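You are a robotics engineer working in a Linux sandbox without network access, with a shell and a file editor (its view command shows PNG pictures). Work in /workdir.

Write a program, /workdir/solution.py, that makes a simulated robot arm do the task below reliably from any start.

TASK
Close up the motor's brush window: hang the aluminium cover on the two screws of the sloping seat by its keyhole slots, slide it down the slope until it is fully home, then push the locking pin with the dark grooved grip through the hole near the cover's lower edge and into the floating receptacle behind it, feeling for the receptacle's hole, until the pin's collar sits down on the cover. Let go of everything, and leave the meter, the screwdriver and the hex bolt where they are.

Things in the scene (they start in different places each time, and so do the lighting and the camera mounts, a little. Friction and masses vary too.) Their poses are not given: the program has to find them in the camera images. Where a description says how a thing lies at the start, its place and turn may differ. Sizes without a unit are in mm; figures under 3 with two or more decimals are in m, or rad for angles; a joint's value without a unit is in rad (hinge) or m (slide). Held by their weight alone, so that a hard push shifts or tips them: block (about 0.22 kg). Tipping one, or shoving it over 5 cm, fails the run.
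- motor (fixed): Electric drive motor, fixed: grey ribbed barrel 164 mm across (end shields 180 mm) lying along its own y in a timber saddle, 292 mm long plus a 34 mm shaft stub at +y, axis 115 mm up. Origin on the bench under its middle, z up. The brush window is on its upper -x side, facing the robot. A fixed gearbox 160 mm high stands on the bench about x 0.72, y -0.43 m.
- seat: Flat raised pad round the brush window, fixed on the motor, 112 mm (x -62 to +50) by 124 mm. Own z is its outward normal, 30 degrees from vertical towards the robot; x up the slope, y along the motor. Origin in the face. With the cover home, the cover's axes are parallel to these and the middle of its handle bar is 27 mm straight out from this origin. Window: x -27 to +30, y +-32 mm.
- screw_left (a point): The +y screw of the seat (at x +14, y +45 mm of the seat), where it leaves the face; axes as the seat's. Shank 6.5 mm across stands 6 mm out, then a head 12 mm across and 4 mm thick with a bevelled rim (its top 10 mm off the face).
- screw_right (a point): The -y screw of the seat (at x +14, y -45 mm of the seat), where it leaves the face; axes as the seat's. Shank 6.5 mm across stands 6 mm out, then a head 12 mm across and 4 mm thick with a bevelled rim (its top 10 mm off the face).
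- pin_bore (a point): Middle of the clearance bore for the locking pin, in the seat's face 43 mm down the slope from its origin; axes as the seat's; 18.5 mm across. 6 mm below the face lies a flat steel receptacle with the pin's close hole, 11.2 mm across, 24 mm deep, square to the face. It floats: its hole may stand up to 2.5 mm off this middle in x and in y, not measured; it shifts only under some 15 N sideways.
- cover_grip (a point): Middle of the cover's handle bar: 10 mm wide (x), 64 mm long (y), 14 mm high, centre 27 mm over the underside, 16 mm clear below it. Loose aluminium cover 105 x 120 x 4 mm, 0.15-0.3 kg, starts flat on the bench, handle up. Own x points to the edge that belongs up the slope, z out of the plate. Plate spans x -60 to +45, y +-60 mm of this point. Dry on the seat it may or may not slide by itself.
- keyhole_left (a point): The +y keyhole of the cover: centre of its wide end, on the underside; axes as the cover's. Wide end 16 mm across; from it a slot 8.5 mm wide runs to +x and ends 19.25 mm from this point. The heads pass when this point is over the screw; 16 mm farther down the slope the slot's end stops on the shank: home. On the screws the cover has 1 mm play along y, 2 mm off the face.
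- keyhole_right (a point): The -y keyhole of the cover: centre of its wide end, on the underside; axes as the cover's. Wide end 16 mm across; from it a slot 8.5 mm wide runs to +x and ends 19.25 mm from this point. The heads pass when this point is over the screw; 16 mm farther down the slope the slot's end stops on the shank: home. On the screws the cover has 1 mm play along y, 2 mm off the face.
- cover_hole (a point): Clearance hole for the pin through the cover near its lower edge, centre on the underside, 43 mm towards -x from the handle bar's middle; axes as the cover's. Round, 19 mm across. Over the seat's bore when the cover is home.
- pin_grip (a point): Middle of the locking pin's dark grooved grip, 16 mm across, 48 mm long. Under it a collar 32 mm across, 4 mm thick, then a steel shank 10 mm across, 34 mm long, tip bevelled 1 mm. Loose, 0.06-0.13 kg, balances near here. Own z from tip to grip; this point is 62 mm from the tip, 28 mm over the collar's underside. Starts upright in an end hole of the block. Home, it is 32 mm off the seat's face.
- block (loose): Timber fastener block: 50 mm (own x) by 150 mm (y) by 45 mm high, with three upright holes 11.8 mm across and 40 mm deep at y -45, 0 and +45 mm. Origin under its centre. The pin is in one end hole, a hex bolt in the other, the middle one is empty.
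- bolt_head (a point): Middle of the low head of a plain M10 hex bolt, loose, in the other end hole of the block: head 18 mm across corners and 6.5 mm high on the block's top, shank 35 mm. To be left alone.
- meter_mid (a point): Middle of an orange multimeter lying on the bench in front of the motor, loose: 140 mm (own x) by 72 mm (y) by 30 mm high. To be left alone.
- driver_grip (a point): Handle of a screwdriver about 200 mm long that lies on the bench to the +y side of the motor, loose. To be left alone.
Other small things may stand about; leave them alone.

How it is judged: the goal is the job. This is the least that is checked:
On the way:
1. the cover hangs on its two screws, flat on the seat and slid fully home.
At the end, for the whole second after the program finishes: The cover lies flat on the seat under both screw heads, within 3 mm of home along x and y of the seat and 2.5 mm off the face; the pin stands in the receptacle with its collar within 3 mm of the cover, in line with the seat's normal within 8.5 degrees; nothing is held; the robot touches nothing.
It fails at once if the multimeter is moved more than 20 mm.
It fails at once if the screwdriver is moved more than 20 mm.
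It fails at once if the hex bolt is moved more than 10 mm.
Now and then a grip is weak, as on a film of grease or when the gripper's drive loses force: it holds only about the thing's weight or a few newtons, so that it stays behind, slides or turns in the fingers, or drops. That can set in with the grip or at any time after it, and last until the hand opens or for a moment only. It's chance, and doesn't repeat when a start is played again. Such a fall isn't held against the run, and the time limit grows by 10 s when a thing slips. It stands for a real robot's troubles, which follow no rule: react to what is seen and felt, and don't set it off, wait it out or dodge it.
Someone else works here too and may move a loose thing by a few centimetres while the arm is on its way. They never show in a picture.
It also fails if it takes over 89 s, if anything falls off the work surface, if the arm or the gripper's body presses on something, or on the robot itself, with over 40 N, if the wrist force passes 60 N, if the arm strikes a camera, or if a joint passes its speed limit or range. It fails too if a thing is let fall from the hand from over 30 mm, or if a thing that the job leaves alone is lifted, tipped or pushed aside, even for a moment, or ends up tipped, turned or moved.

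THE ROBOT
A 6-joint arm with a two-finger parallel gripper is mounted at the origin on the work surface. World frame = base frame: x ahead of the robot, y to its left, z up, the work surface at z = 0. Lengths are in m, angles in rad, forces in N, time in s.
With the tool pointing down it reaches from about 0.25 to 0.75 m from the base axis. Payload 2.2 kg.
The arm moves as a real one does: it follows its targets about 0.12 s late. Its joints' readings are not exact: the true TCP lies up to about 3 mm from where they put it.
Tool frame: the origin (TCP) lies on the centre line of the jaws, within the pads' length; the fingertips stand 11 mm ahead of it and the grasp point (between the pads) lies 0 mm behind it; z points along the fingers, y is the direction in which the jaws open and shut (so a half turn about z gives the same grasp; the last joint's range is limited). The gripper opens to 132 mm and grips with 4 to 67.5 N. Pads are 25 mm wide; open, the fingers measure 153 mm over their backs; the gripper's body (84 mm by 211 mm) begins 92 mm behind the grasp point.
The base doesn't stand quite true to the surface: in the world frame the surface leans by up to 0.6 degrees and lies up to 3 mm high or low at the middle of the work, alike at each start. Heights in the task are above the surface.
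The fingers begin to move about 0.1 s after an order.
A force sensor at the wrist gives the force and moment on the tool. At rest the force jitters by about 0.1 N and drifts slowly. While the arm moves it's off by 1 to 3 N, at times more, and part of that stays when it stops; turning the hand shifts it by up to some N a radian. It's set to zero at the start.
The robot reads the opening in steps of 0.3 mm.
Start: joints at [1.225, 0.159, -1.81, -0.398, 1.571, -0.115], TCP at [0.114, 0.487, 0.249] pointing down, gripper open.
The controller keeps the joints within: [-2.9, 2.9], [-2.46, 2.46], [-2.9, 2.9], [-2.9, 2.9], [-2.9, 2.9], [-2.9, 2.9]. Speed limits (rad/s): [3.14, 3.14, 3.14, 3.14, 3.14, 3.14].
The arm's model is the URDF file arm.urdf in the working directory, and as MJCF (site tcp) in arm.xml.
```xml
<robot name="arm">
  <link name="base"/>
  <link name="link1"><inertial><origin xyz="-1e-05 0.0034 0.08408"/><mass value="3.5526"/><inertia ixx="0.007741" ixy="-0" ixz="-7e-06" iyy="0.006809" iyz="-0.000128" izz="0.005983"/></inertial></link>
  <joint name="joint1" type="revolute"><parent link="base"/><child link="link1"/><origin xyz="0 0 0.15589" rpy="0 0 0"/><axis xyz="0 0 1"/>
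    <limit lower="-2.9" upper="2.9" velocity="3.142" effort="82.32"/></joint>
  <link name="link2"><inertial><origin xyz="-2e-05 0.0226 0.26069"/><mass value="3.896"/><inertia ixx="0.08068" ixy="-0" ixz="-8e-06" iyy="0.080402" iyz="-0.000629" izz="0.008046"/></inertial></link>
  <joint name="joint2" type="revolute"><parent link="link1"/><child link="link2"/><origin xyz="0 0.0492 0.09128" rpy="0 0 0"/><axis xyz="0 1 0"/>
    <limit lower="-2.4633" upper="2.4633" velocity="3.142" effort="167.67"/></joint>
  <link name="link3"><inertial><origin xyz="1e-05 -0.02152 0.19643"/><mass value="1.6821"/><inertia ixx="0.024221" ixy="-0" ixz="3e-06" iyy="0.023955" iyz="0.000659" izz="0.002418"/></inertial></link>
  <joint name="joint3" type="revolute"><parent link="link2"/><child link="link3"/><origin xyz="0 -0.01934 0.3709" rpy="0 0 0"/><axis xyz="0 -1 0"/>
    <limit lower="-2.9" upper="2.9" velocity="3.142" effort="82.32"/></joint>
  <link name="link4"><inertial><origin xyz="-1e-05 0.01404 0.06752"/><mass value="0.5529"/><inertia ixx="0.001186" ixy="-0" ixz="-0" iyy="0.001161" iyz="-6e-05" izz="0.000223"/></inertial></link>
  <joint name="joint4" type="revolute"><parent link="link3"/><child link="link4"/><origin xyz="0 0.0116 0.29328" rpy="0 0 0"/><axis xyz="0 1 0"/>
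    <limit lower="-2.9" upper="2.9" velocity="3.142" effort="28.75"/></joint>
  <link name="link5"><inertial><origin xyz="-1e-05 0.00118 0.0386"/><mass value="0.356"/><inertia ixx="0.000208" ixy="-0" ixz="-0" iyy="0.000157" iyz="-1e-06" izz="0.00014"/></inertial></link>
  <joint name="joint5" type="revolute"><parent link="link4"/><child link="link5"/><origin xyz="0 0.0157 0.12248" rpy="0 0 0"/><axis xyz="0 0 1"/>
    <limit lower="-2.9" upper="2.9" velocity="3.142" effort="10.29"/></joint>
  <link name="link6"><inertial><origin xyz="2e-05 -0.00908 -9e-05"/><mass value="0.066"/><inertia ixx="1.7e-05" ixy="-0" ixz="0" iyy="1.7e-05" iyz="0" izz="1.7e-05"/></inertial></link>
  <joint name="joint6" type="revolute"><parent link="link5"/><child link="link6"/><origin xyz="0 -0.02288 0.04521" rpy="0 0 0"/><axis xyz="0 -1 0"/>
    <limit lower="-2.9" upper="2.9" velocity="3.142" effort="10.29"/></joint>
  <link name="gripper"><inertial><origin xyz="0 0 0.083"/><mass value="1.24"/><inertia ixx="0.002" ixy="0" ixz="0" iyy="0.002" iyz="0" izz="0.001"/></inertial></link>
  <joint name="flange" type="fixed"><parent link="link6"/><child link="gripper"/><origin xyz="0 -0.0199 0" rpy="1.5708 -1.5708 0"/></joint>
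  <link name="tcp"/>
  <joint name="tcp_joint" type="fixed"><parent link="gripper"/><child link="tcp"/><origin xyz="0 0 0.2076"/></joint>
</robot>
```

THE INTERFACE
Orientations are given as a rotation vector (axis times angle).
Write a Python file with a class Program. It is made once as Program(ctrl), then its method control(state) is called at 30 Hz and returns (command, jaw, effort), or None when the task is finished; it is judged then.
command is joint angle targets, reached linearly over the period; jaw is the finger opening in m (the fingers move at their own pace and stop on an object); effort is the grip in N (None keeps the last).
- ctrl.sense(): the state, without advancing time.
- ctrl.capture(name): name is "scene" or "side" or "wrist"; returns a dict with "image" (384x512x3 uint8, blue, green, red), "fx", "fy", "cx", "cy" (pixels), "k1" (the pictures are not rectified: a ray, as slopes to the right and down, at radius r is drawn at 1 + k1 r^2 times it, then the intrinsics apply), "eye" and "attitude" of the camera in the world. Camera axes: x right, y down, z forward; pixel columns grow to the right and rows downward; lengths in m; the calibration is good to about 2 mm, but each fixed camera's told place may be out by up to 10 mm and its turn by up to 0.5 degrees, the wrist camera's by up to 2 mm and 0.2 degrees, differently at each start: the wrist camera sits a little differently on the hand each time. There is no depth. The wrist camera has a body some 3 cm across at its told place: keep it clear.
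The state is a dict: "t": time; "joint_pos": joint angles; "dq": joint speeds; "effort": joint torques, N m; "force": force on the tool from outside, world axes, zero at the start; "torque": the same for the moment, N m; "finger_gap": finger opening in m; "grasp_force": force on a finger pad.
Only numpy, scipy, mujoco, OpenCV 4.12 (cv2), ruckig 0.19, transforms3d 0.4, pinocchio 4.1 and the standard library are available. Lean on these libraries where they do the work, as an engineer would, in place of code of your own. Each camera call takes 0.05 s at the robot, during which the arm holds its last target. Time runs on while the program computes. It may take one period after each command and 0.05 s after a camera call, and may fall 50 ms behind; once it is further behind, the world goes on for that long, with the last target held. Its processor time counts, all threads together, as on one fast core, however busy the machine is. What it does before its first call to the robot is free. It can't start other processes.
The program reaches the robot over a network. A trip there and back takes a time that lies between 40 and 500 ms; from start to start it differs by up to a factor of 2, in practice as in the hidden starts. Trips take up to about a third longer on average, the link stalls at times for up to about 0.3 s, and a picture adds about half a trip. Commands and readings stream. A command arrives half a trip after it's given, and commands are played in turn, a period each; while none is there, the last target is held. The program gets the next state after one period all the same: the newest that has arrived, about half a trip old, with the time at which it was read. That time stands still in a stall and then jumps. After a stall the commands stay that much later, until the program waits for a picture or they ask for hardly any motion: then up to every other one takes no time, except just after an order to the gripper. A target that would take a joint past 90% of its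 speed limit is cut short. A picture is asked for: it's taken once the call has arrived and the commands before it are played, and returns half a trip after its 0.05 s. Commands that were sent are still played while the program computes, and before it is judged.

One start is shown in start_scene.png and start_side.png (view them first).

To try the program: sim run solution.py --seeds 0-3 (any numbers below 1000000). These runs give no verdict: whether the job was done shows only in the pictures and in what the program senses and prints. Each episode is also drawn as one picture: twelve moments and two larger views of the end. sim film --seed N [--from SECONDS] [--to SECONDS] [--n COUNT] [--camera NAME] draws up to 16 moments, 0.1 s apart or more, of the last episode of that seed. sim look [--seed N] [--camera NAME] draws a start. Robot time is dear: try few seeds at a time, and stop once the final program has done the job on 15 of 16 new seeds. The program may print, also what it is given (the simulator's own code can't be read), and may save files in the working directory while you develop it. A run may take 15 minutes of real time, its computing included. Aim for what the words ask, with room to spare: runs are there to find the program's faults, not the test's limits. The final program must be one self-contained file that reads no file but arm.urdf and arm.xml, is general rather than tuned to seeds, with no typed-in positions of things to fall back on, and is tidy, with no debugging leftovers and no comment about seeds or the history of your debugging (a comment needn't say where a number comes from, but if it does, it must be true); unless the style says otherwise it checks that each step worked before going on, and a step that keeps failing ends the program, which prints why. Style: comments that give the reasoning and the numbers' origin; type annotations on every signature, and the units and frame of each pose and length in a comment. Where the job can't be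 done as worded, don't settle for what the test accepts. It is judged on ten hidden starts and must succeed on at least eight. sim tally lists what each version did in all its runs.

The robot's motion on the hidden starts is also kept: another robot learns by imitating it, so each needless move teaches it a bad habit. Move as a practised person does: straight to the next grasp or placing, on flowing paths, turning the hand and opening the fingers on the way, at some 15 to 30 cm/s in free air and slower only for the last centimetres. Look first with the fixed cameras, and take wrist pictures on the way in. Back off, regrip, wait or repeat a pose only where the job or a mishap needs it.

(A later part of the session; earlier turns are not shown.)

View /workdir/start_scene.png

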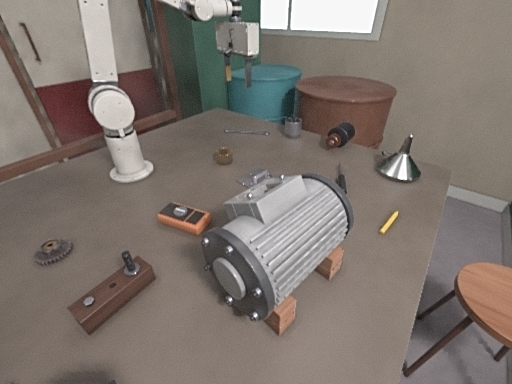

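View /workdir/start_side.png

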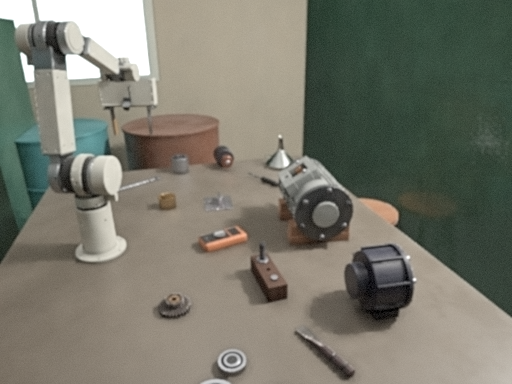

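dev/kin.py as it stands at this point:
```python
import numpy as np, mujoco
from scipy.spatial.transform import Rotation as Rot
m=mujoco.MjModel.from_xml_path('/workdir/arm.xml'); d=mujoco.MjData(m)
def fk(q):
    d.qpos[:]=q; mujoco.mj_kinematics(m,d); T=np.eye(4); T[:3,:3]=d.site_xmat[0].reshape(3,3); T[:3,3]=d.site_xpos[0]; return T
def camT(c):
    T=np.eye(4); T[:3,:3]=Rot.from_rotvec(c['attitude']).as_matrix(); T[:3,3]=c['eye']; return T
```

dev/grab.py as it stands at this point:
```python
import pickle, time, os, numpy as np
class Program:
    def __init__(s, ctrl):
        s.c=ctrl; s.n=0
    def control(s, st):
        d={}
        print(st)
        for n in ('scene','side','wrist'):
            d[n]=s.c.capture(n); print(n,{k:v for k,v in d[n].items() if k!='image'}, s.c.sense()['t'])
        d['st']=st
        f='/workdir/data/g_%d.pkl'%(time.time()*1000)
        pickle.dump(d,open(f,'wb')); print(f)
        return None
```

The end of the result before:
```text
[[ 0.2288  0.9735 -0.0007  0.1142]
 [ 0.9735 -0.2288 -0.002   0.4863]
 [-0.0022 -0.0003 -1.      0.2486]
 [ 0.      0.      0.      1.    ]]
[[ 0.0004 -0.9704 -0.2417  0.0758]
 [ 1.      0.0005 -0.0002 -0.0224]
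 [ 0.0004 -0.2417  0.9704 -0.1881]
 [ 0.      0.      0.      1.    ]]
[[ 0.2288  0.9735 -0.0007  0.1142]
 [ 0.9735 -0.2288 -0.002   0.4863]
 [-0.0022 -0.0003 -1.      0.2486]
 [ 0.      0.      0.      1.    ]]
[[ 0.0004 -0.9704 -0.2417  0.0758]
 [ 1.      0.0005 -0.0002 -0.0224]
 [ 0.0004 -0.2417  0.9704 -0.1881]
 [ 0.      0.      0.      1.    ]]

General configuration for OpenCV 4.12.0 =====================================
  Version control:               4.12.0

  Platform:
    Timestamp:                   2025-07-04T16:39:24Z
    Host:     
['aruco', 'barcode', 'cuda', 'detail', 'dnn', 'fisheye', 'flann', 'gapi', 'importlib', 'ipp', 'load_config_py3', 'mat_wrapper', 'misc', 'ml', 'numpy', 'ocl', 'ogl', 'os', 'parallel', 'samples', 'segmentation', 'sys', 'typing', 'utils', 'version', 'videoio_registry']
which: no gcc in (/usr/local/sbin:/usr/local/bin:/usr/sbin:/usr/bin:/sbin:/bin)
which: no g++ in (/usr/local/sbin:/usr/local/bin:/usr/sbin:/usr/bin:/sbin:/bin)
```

```bash
cd /workdir; cat > dev/grab.py <<'E'
import pickle, time, os, numpy as np
class Program:
    def __init__(s, ctrl):
        s.c=ctrl; s.n=0
    def control(s, st):
        d={}
        for n in ('scene','side'):
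            d[n]=s.c.capture(n)
        d['st']=st
        f='/workdir/data/g_%d.pkl'%(time.time()*1000)
        pickle.dump(d,open(f,'wb')); print(f, s.c.sense()['t'])
        return None
E
sim run dev/grab.py --seeds 6-23 > /tmp/o.txt; python3 - <<'E'
import re,os
t=open('/tmp/o.txt').read()
for s,f,tt in re.findall(r'seed (\d+):.*?(/workdir/data/g_\d+.pkl) (\S+)',t,re.S): os.rename(f,'data/s%03d.pkl'%int(s)); print(s,tt,end='; ')
for s,f in enumerate(['1799222600164','1799222600459','1799222600362','1799222600976','1799222607286','1799222606894']): os.rename('data/g_%s.pkl'%f,'data/s%03d.pkl'%s)
E
cat > dev/ortho.py <<'E'
import pickle,glob,cv2,numpy as np
from kin import *
def proj(c,P):
    T=camT(c); p=(P-T[:3,3])@T[:3,:3]; u=p[...,:2]/p[...,2:]; u=u*(1+c['k1']*(u**2).sum(-1,keepdims=True)); return u*[c['fx'],c['fy']]+[c['cx'],c['cy']]
if __name__=='__main__':
  out=[]
  for f in sorted(glob.glob('/workdir/data/s*.pkl')):
    D=pickle.load(open(f,'rb'))
    X,Y=np.meshgrid(np.arange(.15,.75,.0025),np.arange(.5,-.5,-.0025))
    uv=proj(D['side'],np.dstack([X,Y,0*X+.005])).astype(np.float32)
    o=cv2.remap(D['side']['image'],uv,None,cv2.INTER_CUBIC)
    o[::40]=o[::40]//2;o[:,20::40]=o[:,20::40]//2
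    out.append(o)
  cv2.imwrite('/workdir/pics/a.png',np.vstack([np.hstack(out[i:i+8]) for i in (0,8,16)]))
  Ds=[pickle.load(open(f,'rb')) for f in sorted(glob.glob('/workdir/data/s*.pkl'))]
  o=[D['scene']['image'][120:360,70:390] for D in Ds]
  cv2.imwrite('/workdir/pics/b.png',np.vstack([np.hstack(o[i:i+6]) for i in (0,6,12,18)]))
E
cd dev; python3 ortho.py
```

View /workdir/pics/a.png

View /workdir/pics/b.png

```text
6 0.3167; 7 0.3; 8 0.3333; 9 0.425; 10 0.3833; 11 0.375; 12 0.3; 13 0.3833; 14 0.2667; 15 0.3833; 16 0.35; 17 0.275; 18 0.3583; 19 0.2667; 20 0.4167; 21 0.4167; 22 0.3167; 23 0.3083;
```

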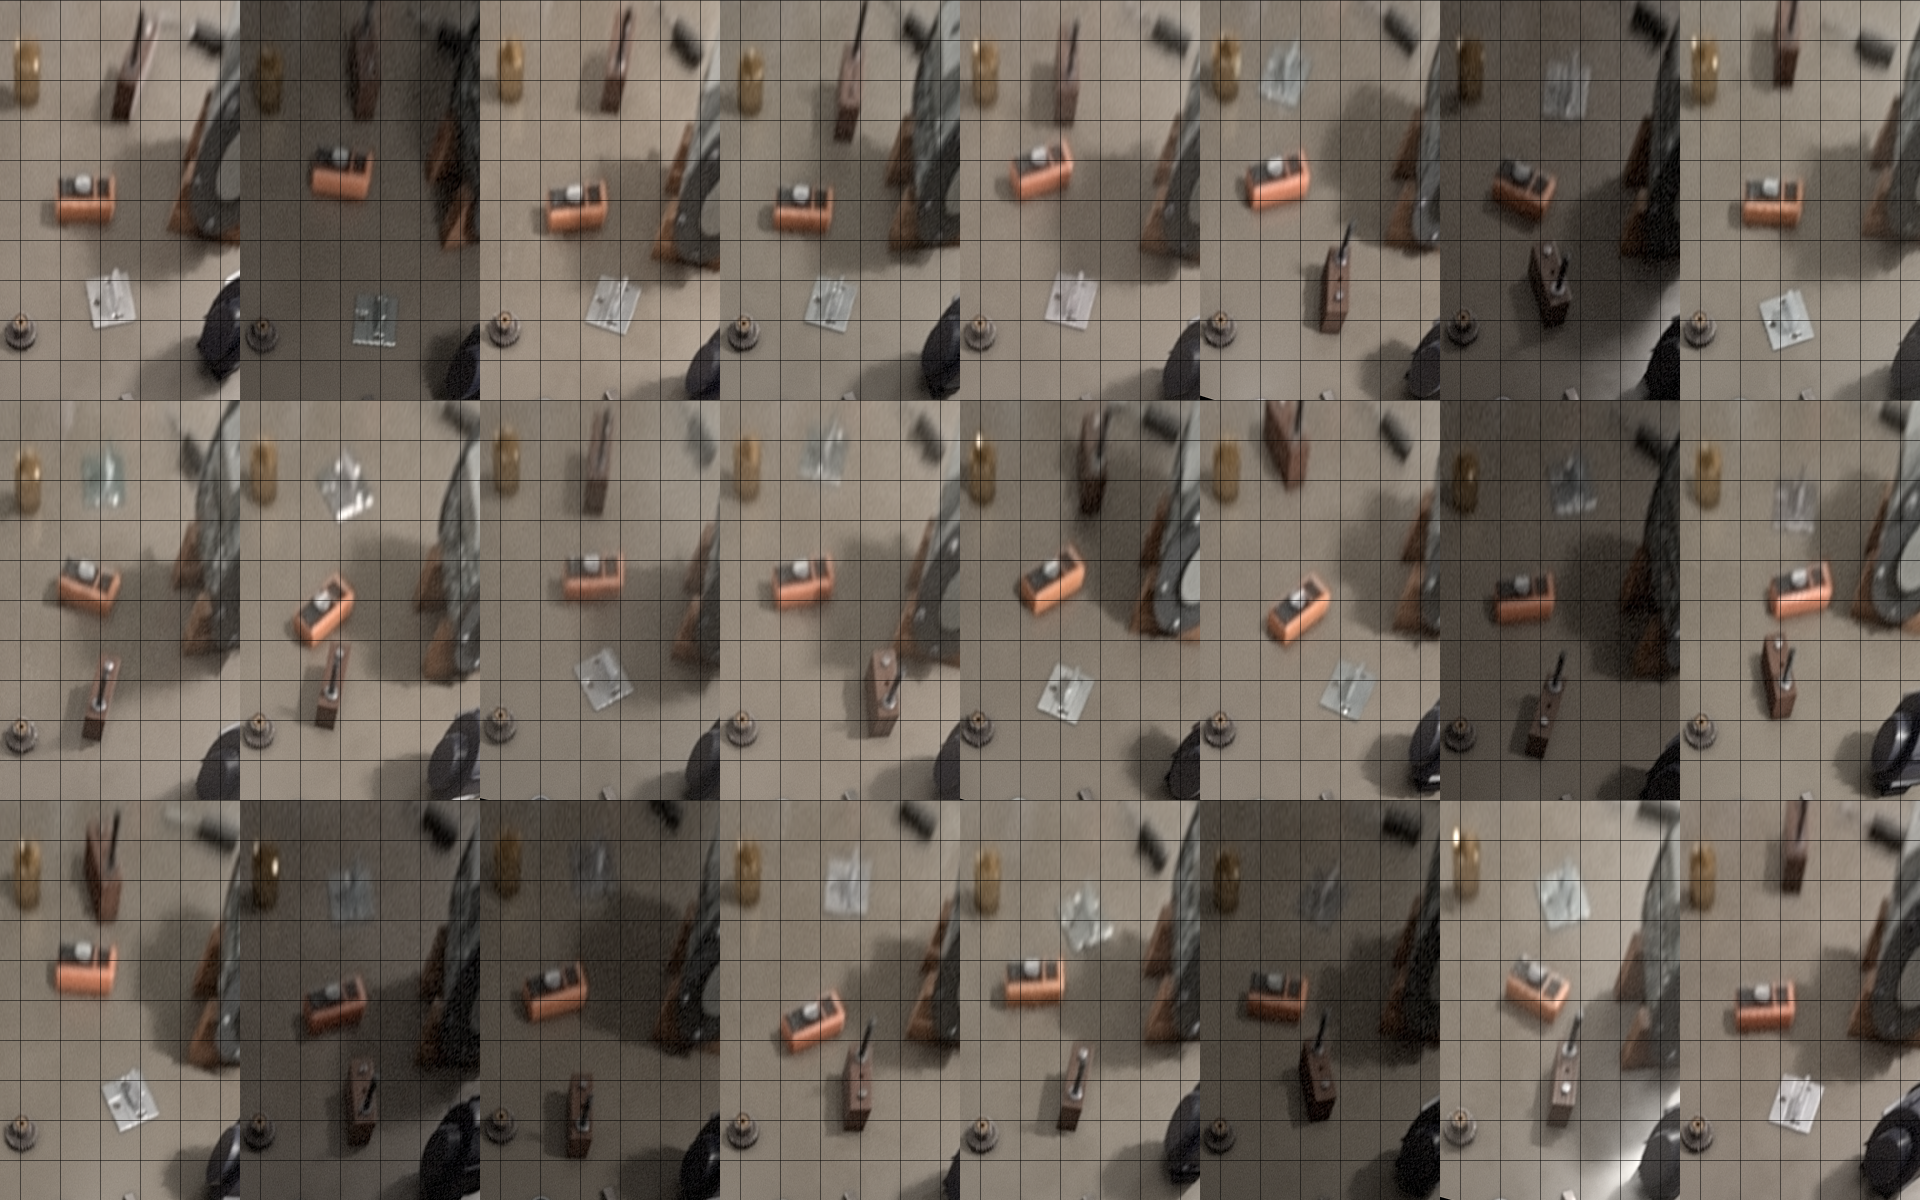

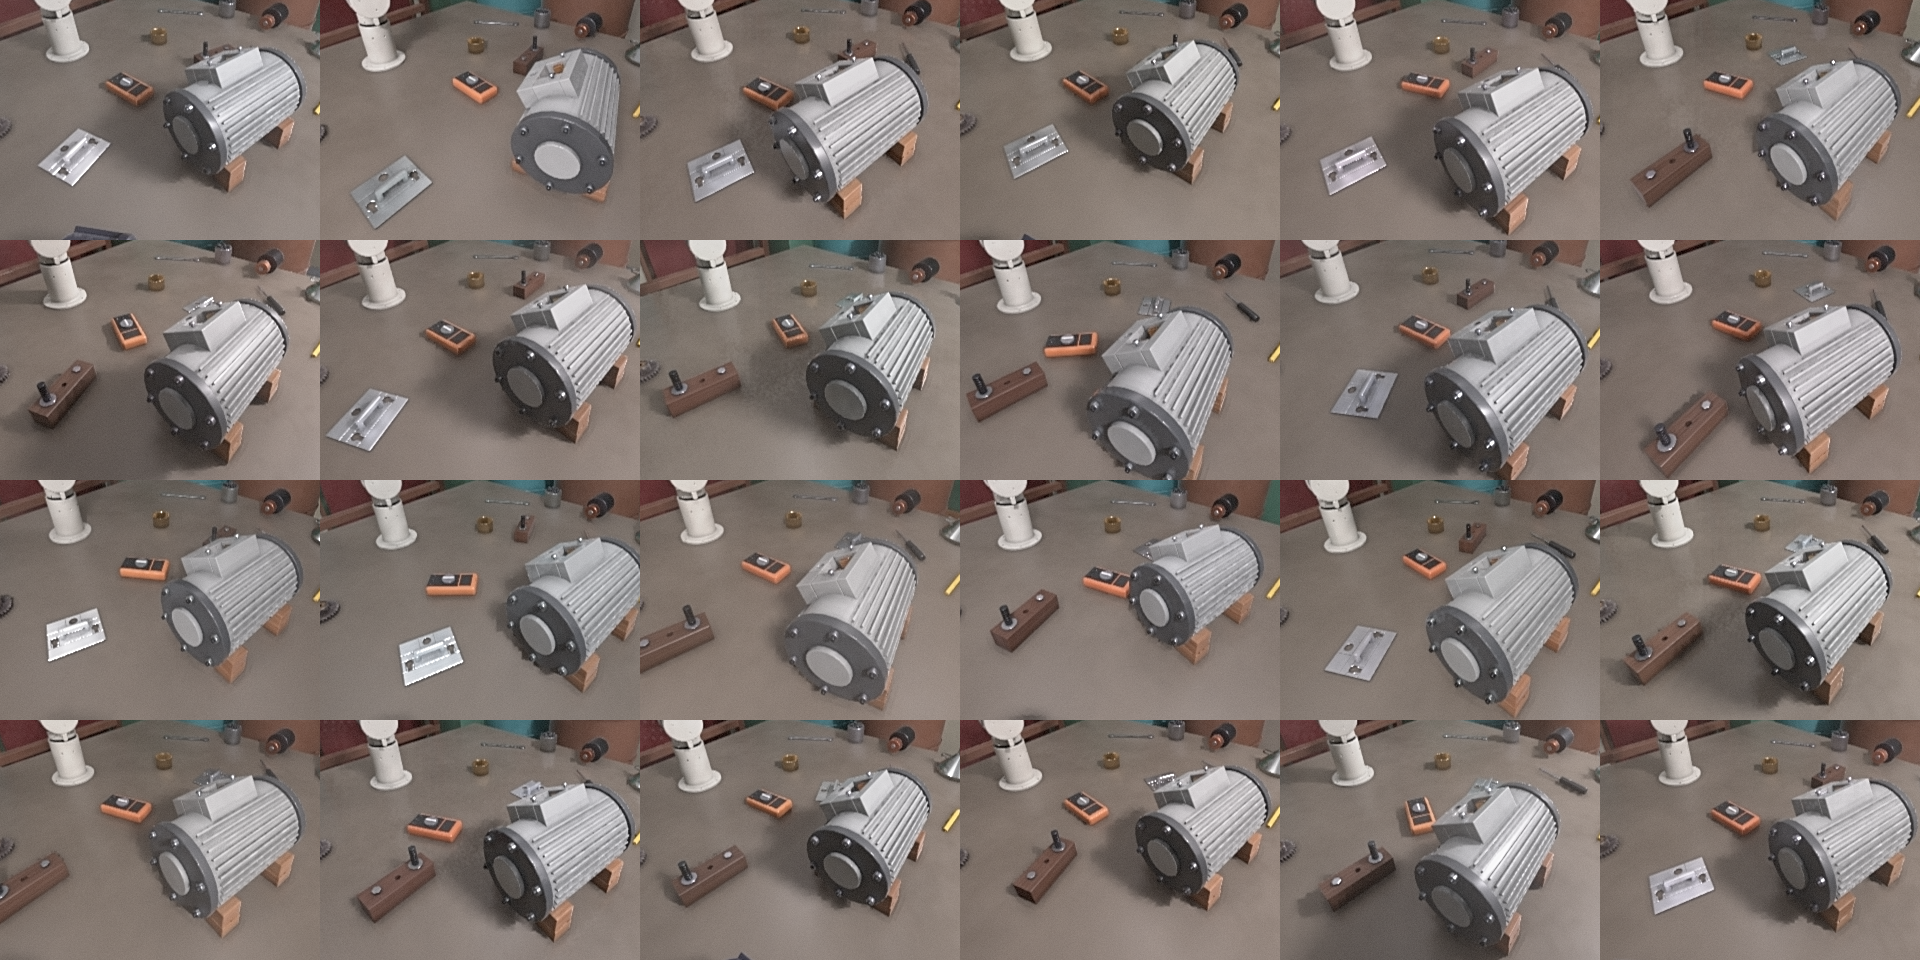

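```bash
cd /workdir/dev; python3 -c "
import pickle,cv2,numpy as np
r=[]
for s in (1,9):
    D=pickle.load(open('../data/s%03d.pkl'%s,'rb'))
    r.append(np.hstack([cv2.resize(D['scene']['image'][150:370,180:400],None,fx=4,fy=4,interpolation=cv2.INTER_CUBIC),cv2.resize(D['side']['image'][130:306,200:376],None,fx=5,fy=5,interpolation=cv2.INTER_CUBIC)]))
cv2.imwrite('../pics/a.png',np.vstack(r))"
```

View /workdir/pics/a.png

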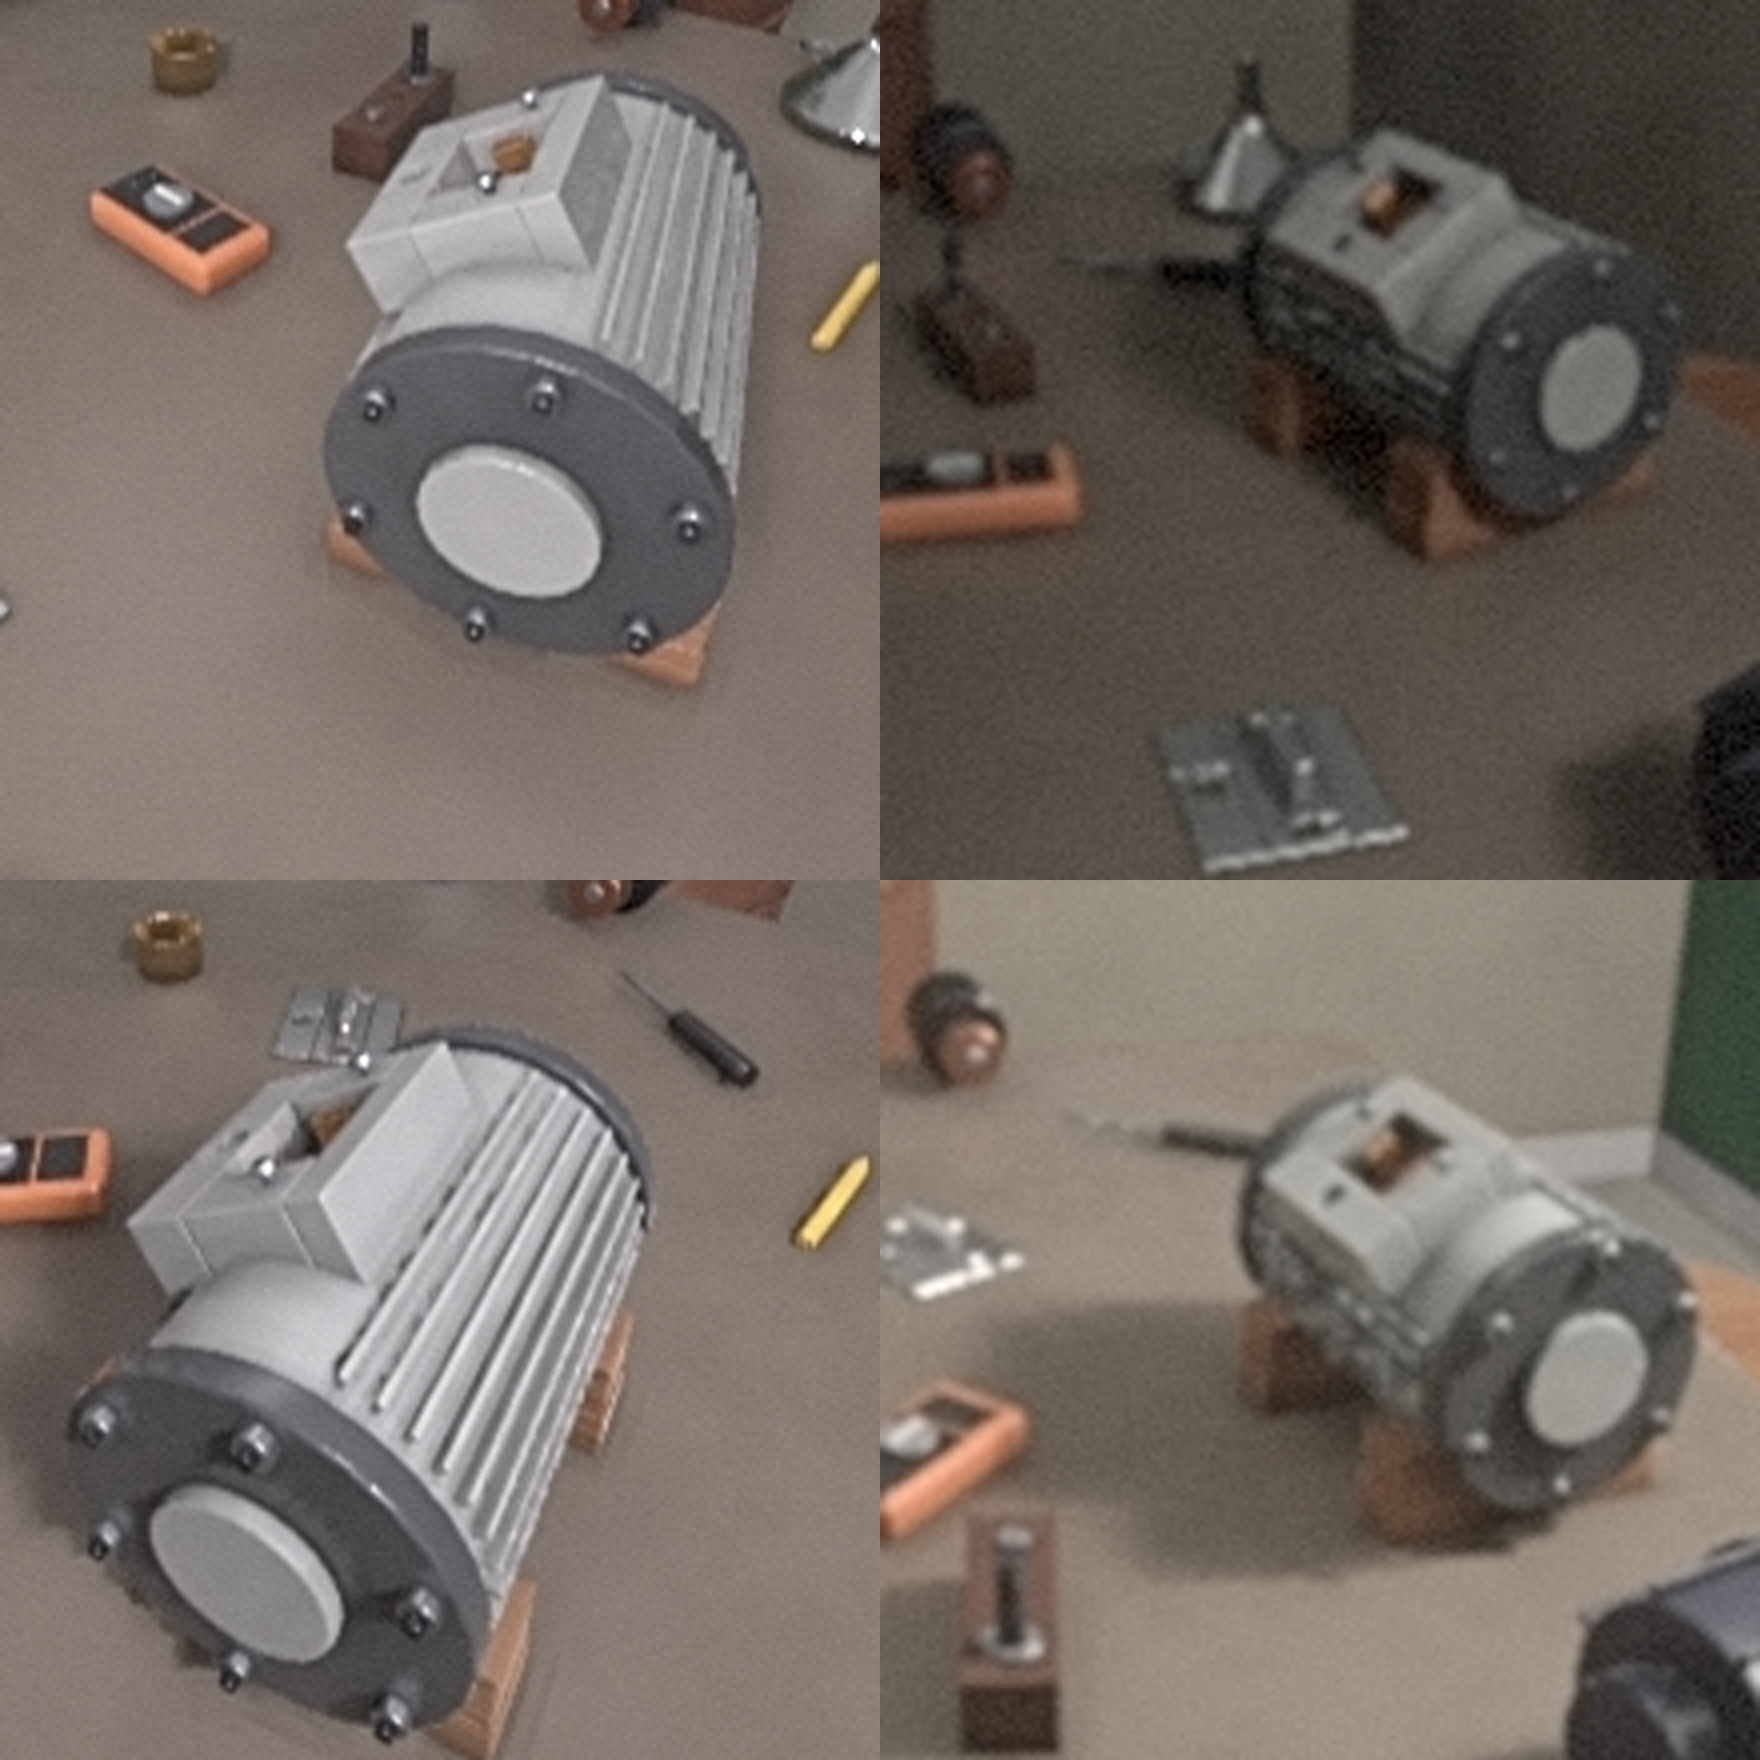

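```bash
cd /workdir/dev; cat > tri.py <<'E'
from ortho import *
from scipy.optimize import least_squares
np.set_printoptions(precision=4,suppress=True)
sc=lambda p,dy=0:(np.array(p,float)-[0,dy]+.5)/4-.5+[180,150]
sd=lambda p,dy=0:(np.array(p,float)-[880,dy]+.5)/5-.5+[200,130]
L={1:(sc([(347,245),(556,195),(606,76),(424,128),(509,527)]),sd([(1380,297),(1506,175),(1390,133),(1272,225),(1592,388)])),
9:(sc([(128,1222),(316,1197),(445,1042),(278,1080),(243,1580)],880),sd([(1362,1262),(1508,1152),(1405,1078),(1278,1178),(1592,1380)],880))}
for s,(a,b) in L.items():
    D=pickle.load(open('../data/s%03d.pkl'%s,'rb'))
    def f(x):
        c,sn=np.cos(np.pi/6),.5
        ex=np.array([c,0,sn]);n=np.array([-sn,0,c]);o=np.array([0,x[4],.115])+n*x[3]
        P=[o+ex*u+np.array([0,v,0]) for u,v in[(-.062,-.062),(.05,-.062),(.05,.062),(-.062,.062)]]+[[0,x[5],.115]]
        P=Rot.from_rotvec([0,0,x[2]]).apply(P)+[x[0],x[1],0]
        return np.r_[(proj(D['scene'],P)-a).ravel(),(proj(D['side'],P)-b).ravel(),x[4]*1000]
    r=least_squares(f,[.65,0,0,.1,0,-.146]);print(r.x,r.fun)
E
python3 tri.py
```

```text
[ 0.732   0.0125  0.219   0.108  -0.     -0.1403] [-0.5659  0.7048  0.5928  0.8704  0.2459  0.6491 -0.2327  1.0497 -0.4042
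  0.4952 -0.5703 -2.3952 -0.4378 -0.7899 -0.5113 -2.0787 -0.7105  0.3347
 -0.6125 -1.288  -0.    ]
[ 0.6962 -0.0776  0.1225  0.1105 -0.     -0.1416] [-0.3025  0.5473  1.1182  0.7747  0.9642  1.3703 -1.6052  1.7107 -0.6031
 -0.0111 -0.7325 -2.2459  0.858  -2.6945  0.2935 -1.2758 -2.64   -1.0108
 -1.221   0.2113 -0.    ]
```

```bash
cd /workdir/dev; cat > vis0.py <<'E'
import cv2, numpy as np, itertools
from scipy.spatial.transform import Rotation
from scipy import ndimage
MM=1e-3
def pose(xyz=(0,0,0),rotvec=(0,0,0)):
    T=np.eye(4);T[:3,:3]=Rotation.from_rotvec(rotvec).as_matrix();T[:3,3]=xyz;return T
def apply(T,p): return p@T[:3,:3].T+T[:3,3]
class View:
    def __init__(s,shot):
        s.pose=pose(shot['eye'],shot['attitude']); s.f=np.float32([shot['fx'],shot['fy']]); s.c=np.float32([shot['cx'],shot['cy']]); s.k1=shot['k1']
        s.image=shot['image']
        s.log=np.log(s.image.astype(np.float32)+12)
        s.grey=s.log.mean(2); s._f={}
    def pix(s,x,y,z):
        u=x/z;v=y/z;g=1+np.float32(s.k1)*np.minimum(u*u+v*v,2)
        return u*g*s.f[0]+s.c[0],v*g*s.f[1]+s.c[1]
    def project(s,P):
        p=(P-s.pose[:3,3])@s.pose[:3,:3]
        return np.stack(s.pix(p[...,0],p[...,1],p[...,2]),-1)
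    def field(s,blur):
        if blur not in s._f:
            g=cv2.GaussianBlur(s.grey,(0,0),.8)
            gx=cv2.Sobel(g,-1,1,0,scale=1/8);gy=cv2.Sobel(g,-1,0,1,scale=1/8)
            n=gx*gx+gy*gy+.025**2
            s._f[blur]=cv2.GaussianBlur(cv2.merge([(gx*gx-gy*gy)/n,2*gx*gy/n]),(0,0),blur)
        return s._f[blur]
def sample(img,u,v):
    u=np.ascontiguousarray(u,np.float32);v=np.ascontiguousarray(v,np.float32)
    return cv2.remap(img,u,v,cv2.INTER_LINEAR)
def line(a,b,step):
    a,b=np.array(a,float),np.array(b,float);L=np.linalg.norm(b-a);n=max(1,round(L/step))
    return np.c_[(a+np.outer((np.arange(n)+.5)/n,b-a))*MM,np.tile((b-a)/L,(n,1))]
def loop(pts,step): return np.vstack([line(a,b,step) for a,b in zip(pts,pts[1:]+pts[:1])])
def rect(x0,x1,y0,y1,z,step): return loop([(x0,y0,z),(x1,y0,z),(x1,y1,z),(x0,y1,z)],step)
def arc(c,r,n,a0=0,a1=360):
    a=np.radians(a0+(a1-a0)*(np.arange(n)+.5)/n);z=0*a
    return np.c_[(np.c_[np.cos(a),np.sin(a),z]*r+c)*MM,-np.sin(a),np.cos(a),z]
def moved(T,e): return np.c_[apply(T,e[:,:3]),e[:,3:]@T[:3,:3].T]
def edge_scores(view,edges,poses,blur):
    C=(np.linalg.inv(view.pose)@poses).astype(np.float32)
    e=edges.astype(np.float32)
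    x,y,z=[C[:,i,:3]@e[:,:3].T+C[:,i,3:] for i in range(3)]
    tx,ty,tz=[C[:,i,:3]@e[:,3:].T for i in range(3)]
    a=tx*z-x*tz;b=ty*z-y*tz
    f=sample(view.field(blur),*view.pix(x,y,z))
    return ((f[...,0]*(b*b-a*a)-f[...,1]*2*a*b)/(a*a+b*b+1e-12)).mean(1)
def planar(xyt):
    xyt=np.atleast_2d(xyt);T=np.tile(np.eye(4),(len(xyt),1,1));c,s=np.cos(xyt[:,2]),np.sin(xyt[:,2])
    T[:,0,0]=T[:,1,1]=c;T[:,1,0]=s;T[:,0,1]=-s;T[:,:2,3]=xyt[:,:2];return T
def grid(*ax): return np.stack(np.meshgrid(*ax,indexing='ij'),-1).reshape(-1,len(ax))
def draw(view,edges,T,img,z=1,off=(0,0),col=(0,255,0)):
    for p in view.project(apply(T,edges[:,:3])):
        p=(p-off+.5)*z-.5
        if np.abs(p).max()<5000: cv2.circle(img,tuple(np.round(p*4).astype(int)),4,col,-1,cv2.LINE_AA,2)
SEAT=pose((0,0,.115),(0,-np.pi/6,0))@pose((0,0,.109))
def motor_edges():
    end=lambda y:pose((0,y*MM,.115),(np.pi/2,0,0))
    return np.vstack([moved(end(-142),arc((0,0,0),38,14)),moved(end(-134),arc((0,0,0),90,18)),moved(end(122),arc((0,0,0),90,5,0,100)),
      moved(SEAT,np.vstack([rect(-62,50,-62,62,0,22),line((50,-62,0),(50,-62,-40),20),line((-62,-62,0),(-62,-62,-40),20)])),
      *[line((82*np.cos(a),-100,115+82*np.sin(a)),(82*np.cos(a),100,115+82*np.sin(a)),70) for a in np.radians([15,40,65])]])
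def climb(score,x,steps,rounds):
    off=grid(*[[-1,0,1]]*3)
    for _ in range(rounds):
        c=x[:,None]+off*steps
        s=score(c.reshape(-1,3)).reshape(len(x),-1)
        x=c[np.arange(len(x)),s.argmax(1)]
    return x,s.max(1)
def find_motor(v):
    e=motor_edges()
    g=grid(np.arange(.45,.9,.012),np.arange(-.25,.25,.012),np.radians(np.arange(-36,37,6)))
    s=np.concatenate([edge_scores(v,e,planar(c),3.0) for c in np.array_split(g,40)])
    x=g[np.argsort(-s)[:30]]
    x,s=climb(lambda c:edge_scores(v,e,planar(c),2.0),x,[.004,.004,.03],3)
    x,s=climb(lambda c:edge_scores(v,e,planar(c),1.0),x,[.002,.002,.012],4)
    return x[s.argmax()],s.max()
if __name__=='__main__':
    import pickle,glob,time
    cv2.setNumThreads(1)
    o=[]
    for f in sorted(glob.glob('../data/s*.pkl')):
        D=pickle.load(open(f,'rb'));v=View(D['scene']);t=time.process_time();x,s=find_motor(v);print(f,x.round(3),s,time.process_time()-t)
        im=v.image.copy();draw(v,motor_edges(),planar(x)[0],im);o.append(im[120:360,120:440])
    cv2.imwrite('../pics/b.png',np.vstack([np.hstack(o[i:i+6]) for i in (0,6,12,18)]))
E
OPENBLAS_NUM_THREADS=1 python3 vis0.py
```

View /workdir/pics/b.png

```text
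../data/s000.pkl [ 0.678  0.022 -0.243] 0.5995362 0.12648662899999996
../data/s001.pkl [0.73  0.016 0.219] 0.6417622 0.10177667699999993
../data/s002.pkl [ 0.678 -0.066 -0.207] 0.57595605 0.16772742000000007
../data/s003.pkl [ 0.662 -0.004  0.042] 0.6666617 0.11580874100000016
../data/s004.pkl [ 0.706 -0.026 -0.203] 0.5801327 0.11917585199999992
../data/s005.pkl [ 0.716 -0.028 -0.114] 0.6085029 0.119031039
../data/s006.pkl [ 0.688 -0.04  -0.063] 0.61335224 0.12775617800000005
../data/s007.pkl [ 0.712  0.002 -0.143] 0.6472461 0.123848242
../data/s008.pkl [ 0.7   -0.01   0.141] 0.61531615 0.11144295500000001
../data/s009.pkl [ 0.692 -0.078  0.141] 0.5749667 0.10246196800000007
../data/s010.pkl [ 0.734 -0.064 -0.159] 0.5798661 0.1084328969999997
../data/s011.pkl [ 0.682 -0.064 -0.233] 0.5698084 0.10545503499999986
../data/s012.pkl [ 0.698  0.    -0.179] 0.5826434 0.10438705500000012
../data/s013.pkl [ 0.736  0.024 -0.123] 0.6254566 0.1207900559999997
../data/s014.pkl [ 0.71  -0.062  0.195] 0.5701905 0.10914649699999979
../data/s015.pkl [ 0.688  0.04  -0.215] 0.6020181 0.1126759599999998
../data/s016.pkl [ 0.726 -0.058 -0.09 ] 0.5545792 0.11808167199999975
../data/s017.pkl [ 0.694 -0.052 -0.071] 0.6419663 0.10299128700000004
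../data/s018.pkl [ 0.696 -0.036 -0.224] 0.5643602 0.11194863299999991
../data/s019.pkl [ 0.718 -0.008 -0.221] 0.6322673 0.1155289960000001
../data/s020.pkl [0.708 0.008 0.006] 0.6399528 0.10306546100000036
../data/s021.pkl [ 0.708  0.034 -0.188] 0.62410355 0.10695956399999984
../data/s022.pkl [ 0.682 -0.066  0.075] 0.625948 0.10487491899999979
../data/s023.pkl [ 0.688  0.012 -0.195] 0.6613765 0.10607853600000006
```

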